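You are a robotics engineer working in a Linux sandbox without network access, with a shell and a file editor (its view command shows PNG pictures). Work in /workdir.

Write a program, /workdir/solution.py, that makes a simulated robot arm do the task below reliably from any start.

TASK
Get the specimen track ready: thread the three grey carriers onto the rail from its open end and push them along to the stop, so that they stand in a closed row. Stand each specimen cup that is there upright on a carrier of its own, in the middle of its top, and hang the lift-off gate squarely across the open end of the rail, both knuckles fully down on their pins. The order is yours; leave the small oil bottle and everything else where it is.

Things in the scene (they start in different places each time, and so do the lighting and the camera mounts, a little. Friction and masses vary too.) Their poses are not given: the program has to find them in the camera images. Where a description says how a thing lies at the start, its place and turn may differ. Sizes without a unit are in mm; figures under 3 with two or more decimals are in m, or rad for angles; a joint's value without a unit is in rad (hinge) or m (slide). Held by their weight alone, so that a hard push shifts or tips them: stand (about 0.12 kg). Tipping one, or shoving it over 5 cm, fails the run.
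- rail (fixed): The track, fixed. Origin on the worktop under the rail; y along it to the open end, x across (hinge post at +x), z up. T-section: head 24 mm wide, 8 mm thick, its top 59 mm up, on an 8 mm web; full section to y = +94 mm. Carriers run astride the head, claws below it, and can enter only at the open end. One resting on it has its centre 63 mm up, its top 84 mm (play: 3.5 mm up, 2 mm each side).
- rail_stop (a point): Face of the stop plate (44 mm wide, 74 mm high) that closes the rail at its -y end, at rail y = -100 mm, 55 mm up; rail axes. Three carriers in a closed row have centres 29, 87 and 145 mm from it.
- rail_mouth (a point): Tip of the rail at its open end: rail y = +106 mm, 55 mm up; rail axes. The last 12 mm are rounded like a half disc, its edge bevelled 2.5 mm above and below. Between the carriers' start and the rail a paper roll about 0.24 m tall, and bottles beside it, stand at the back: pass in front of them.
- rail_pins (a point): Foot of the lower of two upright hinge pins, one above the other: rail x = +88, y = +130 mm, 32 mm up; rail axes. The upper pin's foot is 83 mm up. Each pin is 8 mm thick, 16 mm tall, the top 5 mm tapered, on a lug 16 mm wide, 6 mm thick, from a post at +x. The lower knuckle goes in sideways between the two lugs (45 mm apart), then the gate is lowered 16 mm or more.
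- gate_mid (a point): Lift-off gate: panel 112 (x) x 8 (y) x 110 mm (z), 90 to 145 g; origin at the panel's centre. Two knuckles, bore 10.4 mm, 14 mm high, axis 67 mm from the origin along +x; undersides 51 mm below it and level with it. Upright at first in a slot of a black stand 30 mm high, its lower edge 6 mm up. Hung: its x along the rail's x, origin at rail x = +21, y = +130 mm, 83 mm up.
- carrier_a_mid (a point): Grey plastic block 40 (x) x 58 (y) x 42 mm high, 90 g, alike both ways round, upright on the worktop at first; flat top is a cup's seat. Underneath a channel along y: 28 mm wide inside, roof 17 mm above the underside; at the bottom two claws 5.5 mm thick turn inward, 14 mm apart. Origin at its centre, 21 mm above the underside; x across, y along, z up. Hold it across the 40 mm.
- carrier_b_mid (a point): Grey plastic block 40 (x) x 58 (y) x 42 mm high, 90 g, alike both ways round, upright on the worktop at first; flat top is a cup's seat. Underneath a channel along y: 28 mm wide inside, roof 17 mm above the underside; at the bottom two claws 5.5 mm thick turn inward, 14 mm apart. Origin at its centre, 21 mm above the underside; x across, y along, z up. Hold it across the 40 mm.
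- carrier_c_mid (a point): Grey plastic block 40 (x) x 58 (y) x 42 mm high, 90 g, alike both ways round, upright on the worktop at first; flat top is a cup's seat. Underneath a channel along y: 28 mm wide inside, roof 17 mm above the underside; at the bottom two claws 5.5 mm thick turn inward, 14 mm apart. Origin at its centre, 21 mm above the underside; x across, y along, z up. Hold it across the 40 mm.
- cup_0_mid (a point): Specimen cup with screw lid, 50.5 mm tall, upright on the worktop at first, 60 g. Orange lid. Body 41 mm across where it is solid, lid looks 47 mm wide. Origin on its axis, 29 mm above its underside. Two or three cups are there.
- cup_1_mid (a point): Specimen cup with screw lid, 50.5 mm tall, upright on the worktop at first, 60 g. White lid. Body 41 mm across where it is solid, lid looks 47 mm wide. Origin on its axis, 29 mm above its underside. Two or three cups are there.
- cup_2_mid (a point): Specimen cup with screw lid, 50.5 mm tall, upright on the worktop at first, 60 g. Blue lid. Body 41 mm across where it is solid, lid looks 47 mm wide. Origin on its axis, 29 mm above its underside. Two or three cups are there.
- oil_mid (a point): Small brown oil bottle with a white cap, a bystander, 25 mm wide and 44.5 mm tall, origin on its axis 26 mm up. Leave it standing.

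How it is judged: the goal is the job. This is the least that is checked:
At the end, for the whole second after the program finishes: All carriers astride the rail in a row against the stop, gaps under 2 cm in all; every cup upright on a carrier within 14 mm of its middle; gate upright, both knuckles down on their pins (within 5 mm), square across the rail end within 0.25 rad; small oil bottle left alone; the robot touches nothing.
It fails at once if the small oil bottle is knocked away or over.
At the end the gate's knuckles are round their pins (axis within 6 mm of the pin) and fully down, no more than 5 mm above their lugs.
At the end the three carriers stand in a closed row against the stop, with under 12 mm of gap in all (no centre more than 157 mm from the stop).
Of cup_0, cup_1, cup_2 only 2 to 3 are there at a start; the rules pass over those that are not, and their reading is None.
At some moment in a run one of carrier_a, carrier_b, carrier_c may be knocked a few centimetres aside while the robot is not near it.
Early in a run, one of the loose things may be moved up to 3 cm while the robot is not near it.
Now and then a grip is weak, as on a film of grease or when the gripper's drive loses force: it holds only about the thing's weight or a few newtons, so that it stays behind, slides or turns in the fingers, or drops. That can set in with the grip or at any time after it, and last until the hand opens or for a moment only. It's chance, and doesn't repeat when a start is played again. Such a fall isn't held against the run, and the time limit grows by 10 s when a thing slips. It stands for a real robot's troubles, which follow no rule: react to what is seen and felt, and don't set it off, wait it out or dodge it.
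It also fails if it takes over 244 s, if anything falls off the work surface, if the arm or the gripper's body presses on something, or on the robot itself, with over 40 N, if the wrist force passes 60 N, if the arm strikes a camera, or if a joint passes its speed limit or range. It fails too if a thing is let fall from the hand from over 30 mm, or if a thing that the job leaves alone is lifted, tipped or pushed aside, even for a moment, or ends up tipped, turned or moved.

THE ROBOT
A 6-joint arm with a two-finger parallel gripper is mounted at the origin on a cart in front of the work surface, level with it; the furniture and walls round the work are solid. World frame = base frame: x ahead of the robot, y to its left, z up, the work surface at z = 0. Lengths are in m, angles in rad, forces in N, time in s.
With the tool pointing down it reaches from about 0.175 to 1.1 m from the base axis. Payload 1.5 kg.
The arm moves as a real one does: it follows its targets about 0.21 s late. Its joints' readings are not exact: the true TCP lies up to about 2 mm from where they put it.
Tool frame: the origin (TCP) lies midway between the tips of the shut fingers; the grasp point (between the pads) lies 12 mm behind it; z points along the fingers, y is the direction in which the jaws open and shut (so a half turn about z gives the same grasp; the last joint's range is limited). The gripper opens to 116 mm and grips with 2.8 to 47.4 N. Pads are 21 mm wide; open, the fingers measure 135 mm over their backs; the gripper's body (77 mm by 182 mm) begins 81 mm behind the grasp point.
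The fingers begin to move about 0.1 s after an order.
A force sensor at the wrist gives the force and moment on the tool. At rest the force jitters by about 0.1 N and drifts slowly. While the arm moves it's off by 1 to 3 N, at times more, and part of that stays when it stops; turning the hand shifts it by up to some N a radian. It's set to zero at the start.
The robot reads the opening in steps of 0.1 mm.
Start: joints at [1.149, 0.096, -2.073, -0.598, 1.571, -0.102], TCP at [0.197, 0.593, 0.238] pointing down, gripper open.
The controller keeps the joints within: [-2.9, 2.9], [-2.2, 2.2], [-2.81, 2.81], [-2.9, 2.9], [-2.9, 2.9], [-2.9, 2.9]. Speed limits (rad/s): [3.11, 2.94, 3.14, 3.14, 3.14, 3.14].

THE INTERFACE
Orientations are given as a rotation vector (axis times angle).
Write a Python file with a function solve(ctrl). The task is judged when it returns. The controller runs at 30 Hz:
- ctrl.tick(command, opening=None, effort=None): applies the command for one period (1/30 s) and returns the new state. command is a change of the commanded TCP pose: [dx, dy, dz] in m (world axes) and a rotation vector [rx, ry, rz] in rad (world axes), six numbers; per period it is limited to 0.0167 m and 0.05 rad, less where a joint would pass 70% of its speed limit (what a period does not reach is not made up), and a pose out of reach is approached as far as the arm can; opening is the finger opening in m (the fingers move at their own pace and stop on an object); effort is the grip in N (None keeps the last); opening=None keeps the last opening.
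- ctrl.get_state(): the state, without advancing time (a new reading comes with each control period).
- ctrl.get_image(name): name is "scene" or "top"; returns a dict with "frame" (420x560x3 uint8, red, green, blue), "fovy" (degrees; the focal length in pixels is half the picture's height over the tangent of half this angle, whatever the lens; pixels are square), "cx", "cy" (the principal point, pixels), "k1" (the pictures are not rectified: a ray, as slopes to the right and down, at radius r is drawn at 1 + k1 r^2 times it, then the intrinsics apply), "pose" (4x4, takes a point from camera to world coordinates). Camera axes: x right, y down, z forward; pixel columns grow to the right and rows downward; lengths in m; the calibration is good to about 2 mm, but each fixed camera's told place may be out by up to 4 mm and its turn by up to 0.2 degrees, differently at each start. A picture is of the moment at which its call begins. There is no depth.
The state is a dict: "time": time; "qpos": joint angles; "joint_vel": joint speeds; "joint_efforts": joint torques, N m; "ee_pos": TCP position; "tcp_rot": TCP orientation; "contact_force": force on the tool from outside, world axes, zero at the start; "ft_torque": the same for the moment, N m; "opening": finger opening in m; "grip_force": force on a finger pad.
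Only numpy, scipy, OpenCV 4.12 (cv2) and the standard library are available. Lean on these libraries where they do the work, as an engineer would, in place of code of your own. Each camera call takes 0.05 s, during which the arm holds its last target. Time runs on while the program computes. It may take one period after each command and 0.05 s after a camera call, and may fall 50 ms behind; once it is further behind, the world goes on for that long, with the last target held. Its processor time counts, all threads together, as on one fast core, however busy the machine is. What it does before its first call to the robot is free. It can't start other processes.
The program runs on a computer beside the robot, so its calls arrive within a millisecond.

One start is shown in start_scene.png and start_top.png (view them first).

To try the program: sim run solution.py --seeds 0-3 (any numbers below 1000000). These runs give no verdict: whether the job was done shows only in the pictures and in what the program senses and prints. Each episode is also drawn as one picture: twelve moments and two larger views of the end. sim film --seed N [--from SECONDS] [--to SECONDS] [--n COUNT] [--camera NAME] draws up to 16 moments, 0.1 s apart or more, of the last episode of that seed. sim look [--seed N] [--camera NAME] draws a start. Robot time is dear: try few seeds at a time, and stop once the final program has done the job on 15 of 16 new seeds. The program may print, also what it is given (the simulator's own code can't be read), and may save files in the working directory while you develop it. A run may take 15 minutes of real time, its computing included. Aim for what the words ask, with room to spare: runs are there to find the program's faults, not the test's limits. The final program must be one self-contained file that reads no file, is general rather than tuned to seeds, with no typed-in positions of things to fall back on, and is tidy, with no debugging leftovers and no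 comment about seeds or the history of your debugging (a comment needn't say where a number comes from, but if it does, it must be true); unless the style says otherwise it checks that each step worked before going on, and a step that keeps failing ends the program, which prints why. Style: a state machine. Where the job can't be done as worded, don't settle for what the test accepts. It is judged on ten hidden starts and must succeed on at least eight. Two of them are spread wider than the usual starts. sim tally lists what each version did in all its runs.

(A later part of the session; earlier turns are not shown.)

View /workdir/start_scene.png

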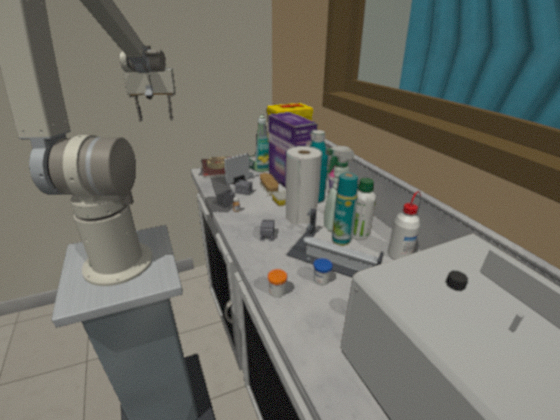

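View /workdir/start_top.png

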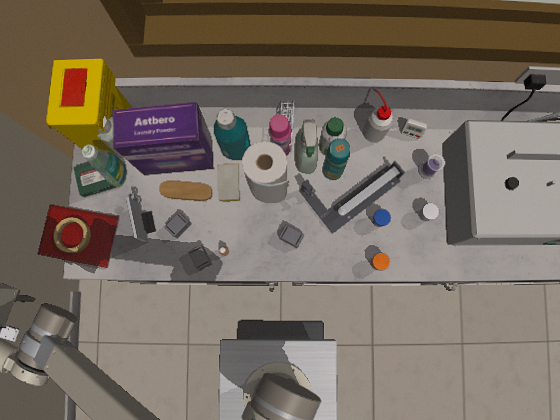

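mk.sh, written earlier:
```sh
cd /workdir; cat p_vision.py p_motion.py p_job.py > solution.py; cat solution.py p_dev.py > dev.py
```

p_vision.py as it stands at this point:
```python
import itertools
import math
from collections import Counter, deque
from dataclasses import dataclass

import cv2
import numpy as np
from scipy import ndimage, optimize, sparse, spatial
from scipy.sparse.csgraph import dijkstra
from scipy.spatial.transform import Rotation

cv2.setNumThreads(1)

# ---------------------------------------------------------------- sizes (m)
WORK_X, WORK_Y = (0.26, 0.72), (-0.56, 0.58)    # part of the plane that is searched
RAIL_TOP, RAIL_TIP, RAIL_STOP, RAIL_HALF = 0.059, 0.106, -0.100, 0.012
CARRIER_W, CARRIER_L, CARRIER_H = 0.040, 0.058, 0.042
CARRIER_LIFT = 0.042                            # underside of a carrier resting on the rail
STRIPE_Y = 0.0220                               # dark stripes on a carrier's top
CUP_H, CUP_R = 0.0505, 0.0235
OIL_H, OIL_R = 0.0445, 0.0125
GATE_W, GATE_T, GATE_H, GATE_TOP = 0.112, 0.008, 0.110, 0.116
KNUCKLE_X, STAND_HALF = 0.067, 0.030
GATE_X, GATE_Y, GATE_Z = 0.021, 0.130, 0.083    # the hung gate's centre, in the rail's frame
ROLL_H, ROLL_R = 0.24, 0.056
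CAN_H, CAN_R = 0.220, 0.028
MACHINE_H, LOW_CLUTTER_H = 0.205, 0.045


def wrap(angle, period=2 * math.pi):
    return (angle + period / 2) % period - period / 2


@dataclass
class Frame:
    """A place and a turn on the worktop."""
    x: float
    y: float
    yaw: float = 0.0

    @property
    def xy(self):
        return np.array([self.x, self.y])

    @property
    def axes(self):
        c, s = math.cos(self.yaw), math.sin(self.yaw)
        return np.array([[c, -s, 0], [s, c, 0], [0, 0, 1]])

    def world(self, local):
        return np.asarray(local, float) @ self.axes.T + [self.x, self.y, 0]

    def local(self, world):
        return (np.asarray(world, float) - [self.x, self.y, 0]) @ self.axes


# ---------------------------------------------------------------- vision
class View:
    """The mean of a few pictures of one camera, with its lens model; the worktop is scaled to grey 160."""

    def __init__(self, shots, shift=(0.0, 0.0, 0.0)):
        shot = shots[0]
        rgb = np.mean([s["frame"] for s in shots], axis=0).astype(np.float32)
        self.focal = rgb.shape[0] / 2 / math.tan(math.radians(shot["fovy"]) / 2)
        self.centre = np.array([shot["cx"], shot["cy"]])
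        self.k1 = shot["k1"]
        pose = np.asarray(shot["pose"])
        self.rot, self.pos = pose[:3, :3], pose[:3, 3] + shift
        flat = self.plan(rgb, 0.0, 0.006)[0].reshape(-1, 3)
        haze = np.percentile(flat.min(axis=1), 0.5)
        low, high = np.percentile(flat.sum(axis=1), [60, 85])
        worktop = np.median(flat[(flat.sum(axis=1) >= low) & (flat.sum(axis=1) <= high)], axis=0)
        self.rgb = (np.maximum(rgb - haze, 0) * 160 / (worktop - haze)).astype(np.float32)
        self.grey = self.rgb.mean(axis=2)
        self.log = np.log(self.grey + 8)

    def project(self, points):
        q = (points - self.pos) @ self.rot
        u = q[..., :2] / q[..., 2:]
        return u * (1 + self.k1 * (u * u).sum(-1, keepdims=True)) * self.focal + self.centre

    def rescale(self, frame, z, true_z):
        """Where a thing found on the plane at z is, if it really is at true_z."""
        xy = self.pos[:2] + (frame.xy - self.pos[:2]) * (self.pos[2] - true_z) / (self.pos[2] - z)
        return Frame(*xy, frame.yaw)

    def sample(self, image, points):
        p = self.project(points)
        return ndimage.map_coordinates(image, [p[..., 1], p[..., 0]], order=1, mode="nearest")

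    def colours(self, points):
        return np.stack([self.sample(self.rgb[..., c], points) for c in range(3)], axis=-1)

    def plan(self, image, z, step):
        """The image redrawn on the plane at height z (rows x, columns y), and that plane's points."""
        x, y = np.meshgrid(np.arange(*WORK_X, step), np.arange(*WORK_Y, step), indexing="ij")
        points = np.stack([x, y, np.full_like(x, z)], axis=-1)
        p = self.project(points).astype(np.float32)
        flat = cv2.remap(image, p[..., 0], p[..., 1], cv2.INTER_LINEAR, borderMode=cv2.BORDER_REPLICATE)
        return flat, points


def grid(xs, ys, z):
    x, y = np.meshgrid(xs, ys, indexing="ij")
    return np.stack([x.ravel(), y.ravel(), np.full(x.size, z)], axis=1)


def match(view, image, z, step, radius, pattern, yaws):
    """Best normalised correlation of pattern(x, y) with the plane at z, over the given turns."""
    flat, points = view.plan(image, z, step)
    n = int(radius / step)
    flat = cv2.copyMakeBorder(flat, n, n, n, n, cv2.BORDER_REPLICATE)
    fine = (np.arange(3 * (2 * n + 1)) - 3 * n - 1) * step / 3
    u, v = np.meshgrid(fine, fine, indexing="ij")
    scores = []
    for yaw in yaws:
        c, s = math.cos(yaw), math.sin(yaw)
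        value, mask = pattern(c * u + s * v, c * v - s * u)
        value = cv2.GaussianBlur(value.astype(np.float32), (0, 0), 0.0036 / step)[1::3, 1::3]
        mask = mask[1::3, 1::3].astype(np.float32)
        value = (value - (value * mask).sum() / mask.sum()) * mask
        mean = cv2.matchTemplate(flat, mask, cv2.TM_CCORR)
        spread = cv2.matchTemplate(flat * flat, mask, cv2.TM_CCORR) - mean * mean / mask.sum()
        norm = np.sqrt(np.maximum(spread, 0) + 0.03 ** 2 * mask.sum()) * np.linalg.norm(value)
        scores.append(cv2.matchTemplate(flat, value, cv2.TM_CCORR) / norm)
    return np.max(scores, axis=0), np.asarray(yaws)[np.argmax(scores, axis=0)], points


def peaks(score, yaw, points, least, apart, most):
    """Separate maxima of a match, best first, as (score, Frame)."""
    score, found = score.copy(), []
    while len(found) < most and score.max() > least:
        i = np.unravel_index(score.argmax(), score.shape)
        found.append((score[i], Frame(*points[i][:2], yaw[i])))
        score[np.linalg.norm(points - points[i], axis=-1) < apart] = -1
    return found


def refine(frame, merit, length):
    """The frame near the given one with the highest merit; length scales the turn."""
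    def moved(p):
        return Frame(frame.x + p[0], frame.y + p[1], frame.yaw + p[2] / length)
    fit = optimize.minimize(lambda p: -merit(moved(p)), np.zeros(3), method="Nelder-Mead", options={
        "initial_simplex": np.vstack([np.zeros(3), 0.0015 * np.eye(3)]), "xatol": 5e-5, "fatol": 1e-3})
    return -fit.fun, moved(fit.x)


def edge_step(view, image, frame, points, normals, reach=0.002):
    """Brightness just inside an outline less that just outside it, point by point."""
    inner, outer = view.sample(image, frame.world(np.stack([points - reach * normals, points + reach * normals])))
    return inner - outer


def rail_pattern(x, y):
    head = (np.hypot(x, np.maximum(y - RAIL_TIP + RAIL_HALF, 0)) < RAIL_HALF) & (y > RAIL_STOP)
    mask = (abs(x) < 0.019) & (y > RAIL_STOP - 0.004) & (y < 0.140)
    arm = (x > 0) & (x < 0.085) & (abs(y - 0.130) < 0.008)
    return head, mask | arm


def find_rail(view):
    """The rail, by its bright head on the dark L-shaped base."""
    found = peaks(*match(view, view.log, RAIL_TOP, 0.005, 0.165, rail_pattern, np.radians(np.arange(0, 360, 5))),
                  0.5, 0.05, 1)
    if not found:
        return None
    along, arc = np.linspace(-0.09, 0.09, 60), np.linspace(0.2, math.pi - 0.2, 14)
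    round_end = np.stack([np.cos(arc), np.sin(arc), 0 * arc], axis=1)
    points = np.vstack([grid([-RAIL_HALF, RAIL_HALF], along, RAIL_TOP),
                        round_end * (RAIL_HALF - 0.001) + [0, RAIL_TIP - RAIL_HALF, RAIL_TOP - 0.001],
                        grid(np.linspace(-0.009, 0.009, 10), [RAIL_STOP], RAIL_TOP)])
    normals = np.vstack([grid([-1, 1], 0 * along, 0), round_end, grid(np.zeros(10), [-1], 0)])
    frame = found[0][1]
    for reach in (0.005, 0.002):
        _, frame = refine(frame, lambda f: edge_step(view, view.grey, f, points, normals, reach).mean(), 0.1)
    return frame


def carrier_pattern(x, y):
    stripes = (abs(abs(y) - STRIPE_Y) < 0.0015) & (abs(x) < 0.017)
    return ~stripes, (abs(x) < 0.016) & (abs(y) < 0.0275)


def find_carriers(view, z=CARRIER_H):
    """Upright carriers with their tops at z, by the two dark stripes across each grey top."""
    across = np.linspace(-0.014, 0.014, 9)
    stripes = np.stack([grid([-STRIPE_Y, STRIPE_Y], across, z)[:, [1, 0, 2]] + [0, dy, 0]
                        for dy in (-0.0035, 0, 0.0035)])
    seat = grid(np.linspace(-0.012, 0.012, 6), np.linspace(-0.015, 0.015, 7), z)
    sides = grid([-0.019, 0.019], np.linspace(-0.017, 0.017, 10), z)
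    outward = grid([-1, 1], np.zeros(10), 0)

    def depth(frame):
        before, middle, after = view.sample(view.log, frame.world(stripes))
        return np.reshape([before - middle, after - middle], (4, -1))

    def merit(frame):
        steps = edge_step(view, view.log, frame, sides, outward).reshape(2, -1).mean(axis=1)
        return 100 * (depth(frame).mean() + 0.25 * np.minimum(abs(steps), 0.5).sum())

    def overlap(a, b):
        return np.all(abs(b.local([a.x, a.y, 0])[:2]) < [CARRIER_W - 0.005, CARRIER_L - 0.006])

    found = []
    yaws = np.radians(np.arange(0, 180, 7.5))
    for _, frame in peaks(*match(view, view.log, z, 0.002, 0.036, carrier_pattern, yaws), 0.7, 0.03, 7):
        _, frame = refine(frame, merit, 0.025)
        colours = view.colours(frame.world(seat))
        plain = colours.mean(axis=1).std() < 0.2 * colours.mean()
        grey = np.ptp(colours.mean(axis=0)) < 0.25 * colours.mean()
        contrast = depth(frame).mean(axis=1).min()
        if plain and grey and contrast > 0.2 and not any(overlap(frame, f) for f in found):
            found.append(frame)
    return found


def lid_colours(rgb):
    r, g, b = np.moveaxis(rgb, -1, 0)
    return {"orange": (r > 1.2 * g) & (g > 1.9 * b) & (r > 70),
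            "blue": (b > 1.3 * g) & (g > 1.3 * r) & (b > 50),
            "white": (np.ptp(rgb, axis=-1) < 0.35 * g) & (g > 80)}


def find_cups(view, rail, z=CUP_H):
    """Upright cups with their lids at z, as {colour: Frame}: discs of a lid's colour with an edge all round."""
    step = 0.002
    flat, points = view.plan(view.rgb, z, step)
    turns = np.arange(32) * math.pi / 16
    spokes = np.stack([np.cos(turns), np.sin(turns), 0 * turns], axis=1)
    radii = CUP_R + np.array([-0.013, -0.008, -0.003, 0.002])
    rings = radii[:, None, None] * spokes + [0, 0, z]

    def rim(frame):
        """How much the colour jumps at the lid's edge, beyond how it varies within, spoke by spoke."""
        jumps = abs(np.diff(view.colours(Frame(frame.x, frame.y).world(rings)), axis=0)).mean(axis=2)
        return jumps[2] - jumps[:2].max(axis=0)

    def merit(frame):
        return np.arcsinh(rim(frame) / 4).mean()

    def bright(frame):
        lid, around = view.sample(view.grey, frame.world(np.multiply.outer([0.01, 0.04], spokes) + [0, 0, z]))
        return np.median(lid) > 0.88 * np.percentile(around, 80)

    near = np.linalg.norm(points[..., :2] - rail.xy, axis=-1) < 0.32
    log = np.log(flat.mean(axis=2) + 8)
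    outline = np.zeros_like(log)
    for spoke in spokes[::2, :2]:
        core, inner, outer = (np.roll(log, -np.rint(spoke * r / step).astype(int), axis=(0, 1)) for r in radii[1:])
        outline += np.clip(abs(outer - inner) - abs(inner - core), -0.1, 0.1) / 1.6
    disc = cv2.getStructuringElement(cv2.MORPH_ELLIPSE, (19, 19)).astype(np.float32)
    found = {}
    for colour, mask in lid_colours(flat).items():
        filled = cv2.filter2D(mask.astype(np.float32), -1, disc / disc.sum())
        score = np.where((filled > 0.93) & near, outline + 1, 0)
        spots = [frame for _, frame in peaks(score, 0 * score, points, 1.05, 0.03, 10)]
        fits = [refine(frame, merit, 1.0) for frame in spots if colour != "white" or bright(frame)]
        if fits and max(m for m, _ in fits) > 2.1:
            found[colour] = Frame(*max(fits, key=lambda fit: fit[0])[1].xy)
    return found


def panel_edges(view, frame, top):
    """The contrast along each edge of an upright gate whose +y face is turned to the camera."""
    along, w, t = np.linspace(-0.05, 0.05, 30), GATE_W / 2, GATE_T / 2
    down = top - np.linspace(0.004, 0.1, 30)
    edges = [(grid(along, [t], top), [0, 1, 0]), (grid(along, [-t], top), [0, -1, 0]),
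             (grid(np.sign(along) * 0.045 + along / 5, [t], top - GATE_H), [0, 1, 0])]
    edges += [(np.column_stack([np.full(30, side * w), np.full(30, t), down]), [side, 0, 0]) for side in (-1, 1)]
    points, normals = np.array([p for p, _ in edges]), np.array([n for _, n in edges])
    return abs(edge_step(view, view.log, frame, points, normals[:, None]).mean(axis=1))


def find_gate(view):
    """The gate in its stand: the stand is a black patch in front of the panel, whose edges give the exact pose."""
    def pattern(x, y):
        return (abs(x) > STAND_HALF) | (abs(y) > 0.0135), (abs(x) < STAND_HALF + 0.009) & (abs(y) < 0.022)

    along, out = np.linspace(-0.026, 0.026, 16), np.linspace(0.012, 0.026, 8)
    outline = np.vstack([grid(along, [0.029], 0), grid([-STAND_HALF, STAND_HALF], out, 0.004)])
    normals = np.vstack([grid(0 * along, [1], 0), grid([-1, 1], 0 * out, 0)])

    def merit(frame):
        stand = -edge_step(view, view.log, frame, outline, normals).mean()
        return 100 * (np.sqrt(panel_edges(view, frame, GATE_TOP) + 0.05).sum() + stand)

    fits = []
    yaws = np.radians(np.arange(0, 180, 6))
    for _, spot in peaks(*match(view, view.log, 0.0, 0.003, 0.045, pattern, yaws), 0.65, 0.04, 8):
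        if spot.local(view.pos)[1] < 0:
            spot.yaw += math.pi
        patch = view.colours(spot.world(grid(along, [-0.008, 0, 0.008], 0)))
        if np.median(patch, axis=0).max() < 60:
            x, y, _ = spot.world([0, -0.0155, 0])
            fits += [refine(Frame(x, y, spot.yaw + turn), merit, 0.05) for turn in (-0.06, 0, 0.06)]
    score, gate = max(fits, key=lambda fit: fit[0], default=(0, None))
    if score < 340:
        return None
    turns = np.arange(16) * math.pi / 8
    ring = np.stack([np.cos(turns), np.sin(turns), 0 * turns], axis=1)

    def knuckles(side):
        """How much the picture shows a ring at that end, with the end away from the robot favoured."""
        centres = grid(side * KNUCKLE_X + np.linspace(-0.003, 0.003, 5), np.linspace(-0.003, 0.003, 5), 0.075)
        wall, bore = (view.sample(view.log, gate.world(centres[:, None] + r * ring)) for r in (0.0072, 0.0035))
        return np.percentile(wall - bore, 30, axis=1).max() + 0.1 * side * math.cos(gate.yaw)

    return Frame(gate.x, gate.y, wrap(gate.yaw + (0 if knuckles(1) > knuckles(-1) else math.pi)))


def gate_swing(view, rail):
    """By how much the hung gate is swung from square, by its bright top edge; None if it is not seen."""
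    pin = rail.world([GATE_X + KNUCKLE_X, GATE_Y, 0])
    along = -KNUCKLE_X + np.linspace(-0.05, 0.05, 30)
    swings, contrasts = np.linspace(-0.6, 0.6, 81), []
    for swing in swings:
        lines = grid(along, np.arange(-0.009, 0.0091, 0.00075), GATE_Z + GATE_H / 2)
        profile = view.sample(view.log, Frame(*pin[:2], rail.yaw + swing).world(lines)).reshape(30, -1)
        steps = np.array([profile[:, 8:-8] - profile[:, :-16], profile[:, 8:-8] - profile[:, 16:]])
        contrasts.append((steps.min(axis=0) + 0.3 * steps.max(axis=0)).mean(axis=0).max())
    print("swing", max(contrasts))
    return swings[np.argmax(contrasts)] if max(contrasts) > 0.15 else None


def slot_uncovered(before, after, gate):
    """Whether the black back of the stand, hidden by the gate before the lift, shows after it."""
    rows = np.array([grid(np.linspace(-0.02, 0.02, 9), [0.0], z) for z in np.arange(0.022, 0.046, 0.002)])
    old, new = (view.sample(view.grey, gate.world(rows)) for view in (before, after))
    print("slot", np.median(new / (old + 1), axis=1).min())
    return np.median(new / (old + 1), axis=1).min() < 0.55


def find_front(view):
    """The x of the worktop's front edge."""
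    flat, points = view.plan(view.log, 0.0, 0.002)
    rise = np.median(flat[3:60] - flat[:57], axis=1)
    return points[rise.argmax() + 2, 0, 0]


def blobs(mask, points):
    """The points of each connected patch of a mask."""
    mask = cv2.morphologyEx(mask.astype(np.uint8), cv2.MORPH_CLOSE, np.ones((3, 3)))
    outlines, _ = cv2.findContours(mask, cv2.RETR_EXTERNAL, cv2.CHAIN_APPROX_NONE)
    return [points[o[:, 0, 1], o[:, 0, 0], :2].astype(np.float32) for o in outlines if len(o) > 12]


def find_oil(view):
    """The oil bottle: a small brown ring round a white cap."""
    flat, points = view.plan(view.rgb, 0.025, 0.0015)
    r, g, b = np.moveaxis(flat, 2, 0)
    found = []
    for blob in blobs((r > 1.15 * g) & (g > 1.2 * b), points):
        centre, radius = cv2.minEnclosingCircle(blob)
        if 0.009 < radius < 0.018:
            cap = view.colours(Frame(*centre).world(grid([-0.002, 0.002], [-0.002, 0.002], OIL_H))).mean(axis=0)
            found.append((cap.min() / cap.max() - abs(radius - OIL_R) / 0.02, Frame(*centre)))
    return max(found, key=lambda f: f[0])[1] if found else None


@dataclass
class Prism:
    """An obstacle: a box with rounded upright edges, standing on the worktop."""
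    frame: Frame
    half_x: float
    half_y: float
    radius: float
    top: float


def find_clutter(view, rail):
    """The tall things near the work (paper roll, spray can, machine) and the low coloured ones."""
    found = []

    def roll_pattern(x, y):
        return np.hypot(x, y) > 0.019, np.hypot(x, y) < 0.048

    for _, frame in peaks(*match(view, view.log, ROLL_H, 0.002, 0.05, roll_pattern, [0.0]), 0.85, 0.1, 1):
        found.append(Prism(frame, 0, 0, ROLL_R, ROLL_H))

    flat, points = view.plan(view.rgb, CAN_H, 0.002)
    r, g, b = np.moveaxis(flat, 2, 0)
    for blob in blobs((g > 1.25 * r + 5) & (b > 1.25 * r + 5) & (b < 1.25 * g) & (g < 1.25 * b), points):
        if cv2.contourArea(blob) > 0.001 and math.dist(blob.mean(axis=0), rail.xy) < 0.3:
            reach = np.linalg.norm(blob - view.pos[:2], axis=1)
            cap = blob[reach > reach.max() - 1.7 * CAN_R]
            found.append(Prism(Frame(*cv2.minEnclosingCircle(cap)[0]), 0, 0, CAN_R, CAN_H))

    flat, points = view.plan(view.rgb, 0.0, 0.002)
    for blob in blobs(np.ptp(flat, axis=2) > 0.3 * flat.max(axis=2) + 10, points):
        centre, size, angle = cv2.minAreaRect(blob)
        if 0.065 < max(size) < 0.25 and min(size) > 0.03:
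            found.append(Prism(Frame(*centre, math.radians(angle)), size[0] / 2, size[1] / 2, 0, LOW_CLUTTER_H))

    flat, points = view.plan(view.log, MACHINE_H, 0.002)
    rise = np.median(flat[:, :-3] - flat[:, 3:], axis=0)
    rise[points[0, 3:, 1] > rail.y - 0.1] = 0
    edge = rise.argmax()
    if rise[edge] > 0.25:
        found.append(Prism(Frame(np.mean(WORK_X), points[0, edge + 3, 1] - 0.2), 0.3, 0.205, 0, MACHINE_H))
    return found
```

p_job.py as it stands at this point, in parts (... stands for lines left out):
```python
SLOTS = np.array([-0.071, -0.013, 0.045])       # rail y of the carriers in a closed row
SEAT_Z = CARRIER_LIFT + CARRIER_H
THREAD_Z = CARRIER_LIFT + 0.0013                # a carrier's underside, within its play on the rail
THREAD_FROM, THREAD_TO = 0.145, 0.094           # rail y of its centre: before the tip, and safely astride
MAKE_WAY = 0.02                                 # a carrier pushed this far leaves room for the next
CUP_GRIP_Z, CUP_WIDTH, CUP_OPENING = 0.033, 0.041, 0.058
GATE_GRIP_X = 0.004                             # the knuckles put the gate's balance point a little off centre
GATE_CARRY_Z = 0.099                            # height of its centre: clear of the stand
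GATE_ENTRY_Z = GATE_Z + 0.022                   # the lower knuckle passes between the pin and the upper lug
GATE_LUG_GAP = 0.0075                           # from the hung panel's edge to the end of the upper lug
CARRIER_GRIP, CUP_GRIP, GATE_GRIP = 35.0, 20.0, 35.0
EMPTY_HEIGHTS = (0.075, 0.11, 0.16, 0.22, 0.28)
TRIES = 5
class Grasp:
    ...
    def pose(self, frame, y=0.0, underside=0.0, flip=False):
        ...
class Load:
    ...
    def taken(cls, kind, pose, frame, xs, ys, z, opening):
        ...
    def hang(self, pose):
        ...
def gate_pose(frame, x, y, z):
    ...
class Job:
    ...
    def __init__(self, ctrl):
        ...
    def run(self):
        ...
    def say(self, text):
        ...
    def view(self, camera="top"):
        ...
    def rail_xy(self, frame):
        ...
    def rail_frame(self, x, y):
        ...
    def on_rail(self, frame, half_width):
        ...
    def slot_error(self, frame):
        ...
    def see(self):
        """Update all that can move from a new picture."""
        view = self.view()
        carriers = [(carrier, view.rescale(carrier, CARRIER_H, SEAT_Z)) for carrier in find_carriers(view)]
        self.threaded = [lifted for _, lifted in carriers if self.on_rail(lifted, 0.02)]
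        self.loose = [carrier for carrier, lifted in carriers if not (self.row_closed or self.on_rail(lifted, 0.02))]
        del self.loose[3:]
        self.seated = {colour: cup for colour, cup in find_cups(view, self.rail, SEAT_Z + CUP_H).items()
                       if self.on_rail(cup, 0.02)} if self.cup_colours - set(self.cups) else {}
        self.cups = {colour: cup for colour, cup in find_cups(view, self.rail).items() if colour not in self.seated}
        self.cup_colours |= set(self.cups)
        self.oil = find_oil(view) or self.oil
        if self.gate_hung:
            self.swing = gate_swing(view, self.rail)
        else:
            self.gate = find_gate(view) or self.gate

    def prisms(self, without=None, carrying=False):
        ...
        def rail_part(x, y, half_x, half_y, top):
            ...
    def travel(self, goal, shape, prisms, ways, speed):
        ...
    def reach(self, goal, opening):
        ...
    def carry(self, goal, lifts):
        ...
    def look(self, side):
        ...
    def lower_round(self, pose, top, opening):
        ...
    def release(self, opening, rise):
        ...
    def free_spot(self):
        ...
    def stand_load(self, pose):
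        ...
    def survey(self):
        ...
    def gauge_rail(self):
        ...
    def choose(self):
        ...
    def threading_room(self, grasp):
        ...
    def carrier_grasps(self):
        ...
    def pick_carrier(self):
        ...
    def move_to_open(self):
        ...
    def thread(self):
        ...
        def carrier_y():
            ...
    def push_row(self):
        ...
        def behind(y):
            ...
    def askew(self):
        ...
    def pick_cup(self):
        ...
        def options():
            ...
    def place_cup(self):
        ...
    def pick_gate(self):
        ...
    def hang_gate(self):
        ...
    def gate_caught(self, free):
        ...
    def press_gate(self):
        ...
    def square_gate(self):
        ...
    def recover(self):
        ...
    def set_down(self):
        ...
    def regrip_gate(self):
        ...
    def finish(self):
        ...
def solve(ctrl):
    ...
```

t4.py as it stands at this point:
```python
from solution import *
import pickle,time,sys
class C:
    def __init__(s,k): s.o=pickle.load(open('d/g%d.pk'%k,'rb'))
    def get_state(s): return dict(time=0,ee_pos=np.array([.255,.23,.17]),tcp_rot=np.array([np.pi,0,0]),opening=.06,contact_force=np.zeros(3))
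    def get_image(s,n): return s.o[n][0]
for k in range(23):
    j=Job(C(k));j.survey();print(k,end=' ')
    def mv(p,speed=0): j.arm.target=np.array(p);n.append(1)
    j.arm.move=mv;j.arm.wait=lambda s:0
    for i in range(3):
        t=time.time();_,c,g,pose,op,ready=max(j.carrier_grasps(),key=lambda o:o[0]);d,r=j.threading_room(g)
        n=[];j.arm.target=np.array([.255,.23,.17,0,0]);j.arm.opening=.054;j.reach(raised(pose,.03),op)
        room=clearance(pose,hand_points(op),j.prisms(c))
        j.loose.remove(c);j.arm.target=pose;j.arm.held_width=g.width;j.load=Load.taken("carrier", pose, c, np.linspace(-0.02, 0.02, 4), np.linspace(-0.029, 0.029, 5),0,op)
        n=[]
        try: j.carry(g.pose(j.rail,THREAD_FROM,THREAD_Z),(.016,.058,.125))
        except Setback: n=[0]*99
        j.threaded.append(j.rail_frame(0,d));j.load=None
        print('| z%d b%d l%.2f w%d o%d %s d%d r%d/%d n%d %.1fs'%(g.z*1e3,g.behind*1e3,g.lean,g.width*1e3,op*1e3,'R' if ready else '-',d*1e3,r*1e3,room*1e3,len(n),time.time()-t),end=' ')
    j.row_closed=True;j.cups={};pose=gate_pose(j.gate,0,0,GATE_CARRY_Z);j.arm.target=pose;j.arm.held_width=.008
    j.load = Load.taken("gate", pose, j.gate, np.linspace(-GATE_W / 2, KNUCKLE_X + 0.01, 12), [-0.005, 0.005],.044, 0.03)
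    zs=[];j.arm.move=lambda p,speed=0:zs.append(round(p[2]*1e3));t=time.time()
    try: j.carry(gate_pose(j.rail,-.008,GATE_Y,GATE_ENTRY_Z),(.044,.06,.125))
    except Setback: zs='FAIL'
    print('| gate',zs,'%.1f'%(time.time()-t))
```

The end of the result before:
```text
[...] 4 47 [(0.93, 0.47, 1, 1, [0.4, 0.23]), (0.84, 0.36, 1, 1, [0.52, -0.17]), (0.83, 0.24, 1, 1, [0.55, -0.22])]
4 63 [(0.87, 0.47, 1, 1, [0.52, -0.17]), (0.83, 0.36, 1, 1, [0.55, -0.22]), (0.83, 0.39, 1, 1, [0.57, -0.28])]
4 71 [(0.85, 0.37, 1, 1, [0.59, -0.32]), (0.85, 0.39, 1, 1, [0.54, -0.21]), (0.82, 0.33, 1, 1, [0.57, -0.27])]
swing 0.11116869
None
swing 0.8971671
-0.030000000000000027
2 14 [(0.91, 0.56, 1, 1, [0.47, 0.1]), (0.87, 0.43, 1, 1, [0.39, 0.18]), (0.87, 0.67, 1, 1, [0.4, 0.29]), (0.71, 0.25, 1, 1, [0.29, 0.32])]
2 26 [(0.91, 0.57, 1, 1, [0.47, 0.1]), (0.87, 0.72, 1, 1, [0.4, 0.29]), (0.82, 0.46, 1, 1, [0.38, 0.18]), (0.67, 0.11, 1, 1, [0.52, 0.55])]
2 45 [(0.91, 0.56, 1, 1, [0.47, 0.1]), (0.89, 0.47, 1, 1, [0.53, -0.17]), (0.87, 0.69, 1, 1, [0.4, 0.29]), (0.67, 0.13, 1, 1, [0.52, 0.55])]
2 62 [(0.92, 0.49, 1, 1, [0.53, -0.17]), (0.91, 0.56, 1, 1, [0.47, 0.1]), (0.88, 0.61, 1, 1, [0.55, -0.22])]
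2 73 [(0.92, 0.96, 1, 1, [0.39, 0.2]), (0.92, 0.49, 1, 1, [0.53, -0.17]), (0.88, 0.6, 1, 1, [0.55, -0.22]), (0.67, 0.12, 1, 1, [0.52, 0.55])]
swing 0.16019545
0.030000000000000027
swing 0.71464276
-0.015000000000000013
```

```bash
cd /workdir; python3 - <<'E'
def rep(a,b):
    global s
    assert s.count(a)==1,(s.count(a),a)
    s=s.replace(a,b)
s=open('p_vision.py').read()
rep("def find_carriers(view, z=CARRIER_H):\n    \"\"\"Upright carriers with their tops at z, by the two dark stripes across each grey top.\"\"\"\n","def find_carriers(view, least):\n    \"\"\"Upright carriers, best first, by the two dark stripes across each grey top; least is the lowest match.\"\"\"\n    z = CARRIER_H\n")
rep("yaws), 0.7, 0.03, 7)","yaws), least, 0.03, 7)")
rep("contrast > 0.2","contrast > 0.1")
rep("max(contrasts) > 0.15","max(contrasts) > 0.25")
open('p_vision.py','w').write(s)
s=open('p_job.py').read()
rep('''        carriers = [(carrier, view.rescale(carrier, CARRIER_H, SEAT_Z)) for carrier in find_carriers(view)]
''','''        carriers = [(carrier, view.rescale(carrier, CARRIER_H, SEAT_Z))
                    for carrier in find_carriers(view, 0.68 if self.setbacks["choose"] else 0.76)
                    if carrier.x > self.front]
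''')
open('p_job.py','w').write(s)
E
sed -i 's/j.threaded.append(j.rail_frame(0,d))/j.mounted+=1/' t4.py; sh mk.sh; python3 t4.py | grep -c gate; time sim run dev.py --seeds 19-20; sim run dev.py --seeds 30-31
```

```text
23
seed 19: ran (149.06 s, 7.19 s of it while the program computed)
  peaks (forces smoothed over 0.04 s; joint_speed as a share of its limit): {'wrist_N': 12.98, 'joint_speed': 0.47}
  printed:
       6.3 s  rail x corrected by -4.8 mm
      11.0 s  rail y corrected by -4.4 mm
      13.3 s  picking up a carrier Grasp(z=0.029, behind=0.0, lean=0, width=0.04) 0.062 True (np.float64(-0.062000000000000194), np.float64(0.05))
      31.3 s  carrier threaded to rail y = -62 mm
      34.6 s  picking up a carrier Grasp(z=0.029, behind=0.007, lean=0.6, width=0.04) 0.062 True (np.float64(-0.005000000000000143), np.float64(0.05))
      49.6 s  carrier threaded to rail y = -5 mm
      53.9 s  picking up a carrier Grasp(z=0.029, behind=0.0, lean=0, width=0.04) 0.062 True (np.float64(0.05499999999999991), np.float64(0.05))
      67.3 s  carrier threaded to rail y = 55 mm
      75.7 s  row closed, its end +0.3 mm from its place
      77.1 s  picking up the orange cup
      86.5 s  touch [3.22948048e-04 2.76621009e-04 1.09203400e-05] room 0.021000000000000005
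      88.9 s  picking up the white cup
      99.9 s  touch [ 0.00023425  0.0004369  -0.00015108] room 0.012624392732328661
     102.2 s  picking up the blue cup
     114.0 s  touch [0.00022702 0.00043553 0.00022699] room 0.021000000000000005
     117.1 s  picking up the gate
     126.0 s  weight 1.20279032052018
    slot 0.107318364
     134.8 s  post x 0.01961831170385307
     139.2 s  down [ 0.00118146 -0.00046005 -0.00045805]
     140.2 s  pull [-0.002045    0.00041009  0.00015991]
     145.9 s  gate hung, its top -2.3 mm from its height
    swing 0.96583813
     147.1 s  done: 3 cups within 2.2 mm of the middle, gate -0.03 rad from square
    log 6
seed 20: ran (143.15 s, 5.62 s of it while the program computed)
  peaks (forces smoothed over 0.04 s; joint_speed as a share of its limit): {'wrist_N': 13.27, 'joint_speed': 0.67}
  printed:
       7.6 s  rail x corrected by 2.6 mm
      11.0 s  rail y corrected by 3.7 mm
      13.5 s  picking up a carrier Grasp(z=0.029, behind=0.0, lean=0, width=0.04) 0.062 True (np.float64(-0.062000000000000194), np.float64(0.05))
      30.6 s  carrier threaded to rail y = -61 mm
      34.1 s  picking up a carrier Grasp(z=0.029, behind=0.0, lean=0, width=0.04) 0.053 True (np.float64(-0.005000000000000143), np.float64(0.05))
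      49.1 s  carrier threaded to rail y = -3 mm
      52.4 s  picking up a carrier Grasp(z=0.029, behind=0.0, lean=0, width=0.04) 0.062 True (np.float64(0.05499999999999991), np.float64(0.05))
      65.7 s  carrier threaded to rail y = 56 mm
      74.3 s  push_row: the hand ran into something
      84.5 s  row closed, its end +0.4 mm from its place
      85.9 s  picking up the white cup
      95.3 s  touch [-0.0006046   0.00181171  0.00041998] room 0.021000000000000005
      97.8 s  picking up the orange cup
     108.7 s  touch [-0.00054231  0.00173078  0.00054188] room 0.016742462848403056
     112.2 s  picking up the gate
     120.8 s  weight 1.4279731263080273
    slot 0.080693066
     129.5 s  post x 0.020439509487476217
     133.8 s  down [6.43346738e-04 8.02054418e-04 4.07730222e-05]
     134.5 s  pull [-0.00076731  0.00118893  0.00094666]
     140.1 s  gate hung, its top -2.3 mm from its height
    swing 0.89745635
     141.3 s  done: 2 cups within 3.0 mm of the middle, gate -0.06 rad from square
    log 5
seed 19 drawn, picture: /workdir/pics/film_32_19.png
seed 20 drawn, picture: /workdir/pics/film_32_20.png
2 run
seed 30: ran (153.81 s, 13.31 s of it while the program computed)
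  peaks (forces smoothed over 0.04 s; joint_speed as a share of its limit): {'wrist_N': 15.65, 'joint_speed': 0.67}
  printed:
       7.9 s  rail x corrected by 3.2 mm
      12.0 s  rail y corrected by -0.7 mm
      14.4 s  picking up a carrier Grasp(z=0.029, behind=0.0, lean=0.1, width=0.04) 0.062 True (np.float64(-0.062000000000000194), np.float64(0.033213816704673396))
      20.6 s  thread: the grip weakened to 11.9 N
      24.6 s  picking up a carrier Grasp(z=0.029, behind=0.0, lean=0.1, width=0.04) 0.062 True (np.float64(-0.062000000000000194), np.float64(0.033213816704673396))
      42.0 s  carrier threaded to rail y = -62 mm
      45.4 s  picking up a carrier Grasp(z=0.029, behind=0.0, lean=0, width=0.04) 0.062 True (np.float64(-0.005000000000000143), np.float64(0.02837939581257908))
      61.7 s  carrier threaded to rail y = -5 mm
      64.9 s  picking up a carrier Grasp(z=0.029, behind=0.0, lean=0, width=0.04) 0.062 True (np.float64(0.05499999999999991), np.float64(0.02837939581257908))
      79.6 s  carrier threaded to rail y = 55 mm
      87.9 s  row closed, its end +0.4 mm from its place
      89.4 s  picking up the white cup
      99.0 s  touch [7.37631618e-05 5.51871366e-04 5.82314027e-05] room 0.021000000000000005
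     101.5 s  picking up the blue cup
     108.0 s  pick_cup: the grip weakened to 11.2 N
     112.7 s  picking up the blue cup
     123.5 s  touch [0.00024917 0.000505   0.00023482] room 0.016017076154539893
     126.5 s  picking up the orange cup
     136.0 s  touch [6.29002153e-05 5.84555357e-04 3.50873452e-05] room 0.01494947241264151
     139.2 s  pick_gate: the gate is not to be seen in its stand
     142.1 s  pick_gate: the gate is not to be seen in its stand
     145.2 s  pick_gate: the gate is not to be seen in its stand
     148.1 s  pick_gate: the gate is not to be seen in its stand
     151.1 s  pick_gate: the gate is not to be seen in its stand
     151.1 s  giving up: pick_gate has failed 5 times
    log 8
seed 31: ran (141.26 s, 8.62 s of it while the program computed)
  peaks (forces smoothed over 0.04 s; joint_speed as a share of its limit): {'wrist_N': 45.49, 'joint_speed': 0.56}
  printed:
       6.7 s  rail x corrected by -5.6 mm
      10.7 s  rail y corrected by 0.2 mm
      13.1 s  picking up a carrier Grasp(z=0.029, behind=0.0, lean=0.3, width=0.04) 0.062 True (np.float64(0.09099999999999994), np.float64(0.011009891658181396))
      25.2 s  carrier threaded to rail y = 91 mm
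      36.5 s  picking up a carrier Grasp(z=0.035, behind=0.0, lean=0, width=0.058) 0.08 False (np.float64(0.012999999999999873), np.float64(0.05))
      48.8 s  picking up a carrier Grasp(z=0.029, behind=0.0, lean=0.3, width=0.04) 0.062 True (np.float64(0.09099999999999994), np.float64(0.011009891658181396))
      61.4 s  carrier threaded to rail y = 91 mm
      72.8 s  picking up a carrier Grasp(z=0.029, behind=0.0, lean=0.3, width=0.04) 0.062 True (np.float64(0.09099999999999994), np.float64(0.011009891658181396))
      87.8 s  carrier threaded to rail y = 91 mm
      96.4 s  push_row: the hand ran into something
     107.4 s  push_row: the hand ran into something
     118.2 s  push_row: the hand ran into something
     129.0 s  push_row: the hand ran into something
     139.9 s  push_row: the hand ran into something
     139.9 s  giving up: push_row has failed 5 times
    log 7
seed 30 drawn, picture: /workdir/pics/film_34_30.png
seed 31 drawn, picture: /workdir/pics/film_34_31.png
2 run

real	2m22.093s
user	0m0.032s
sys	0m0.014s
```

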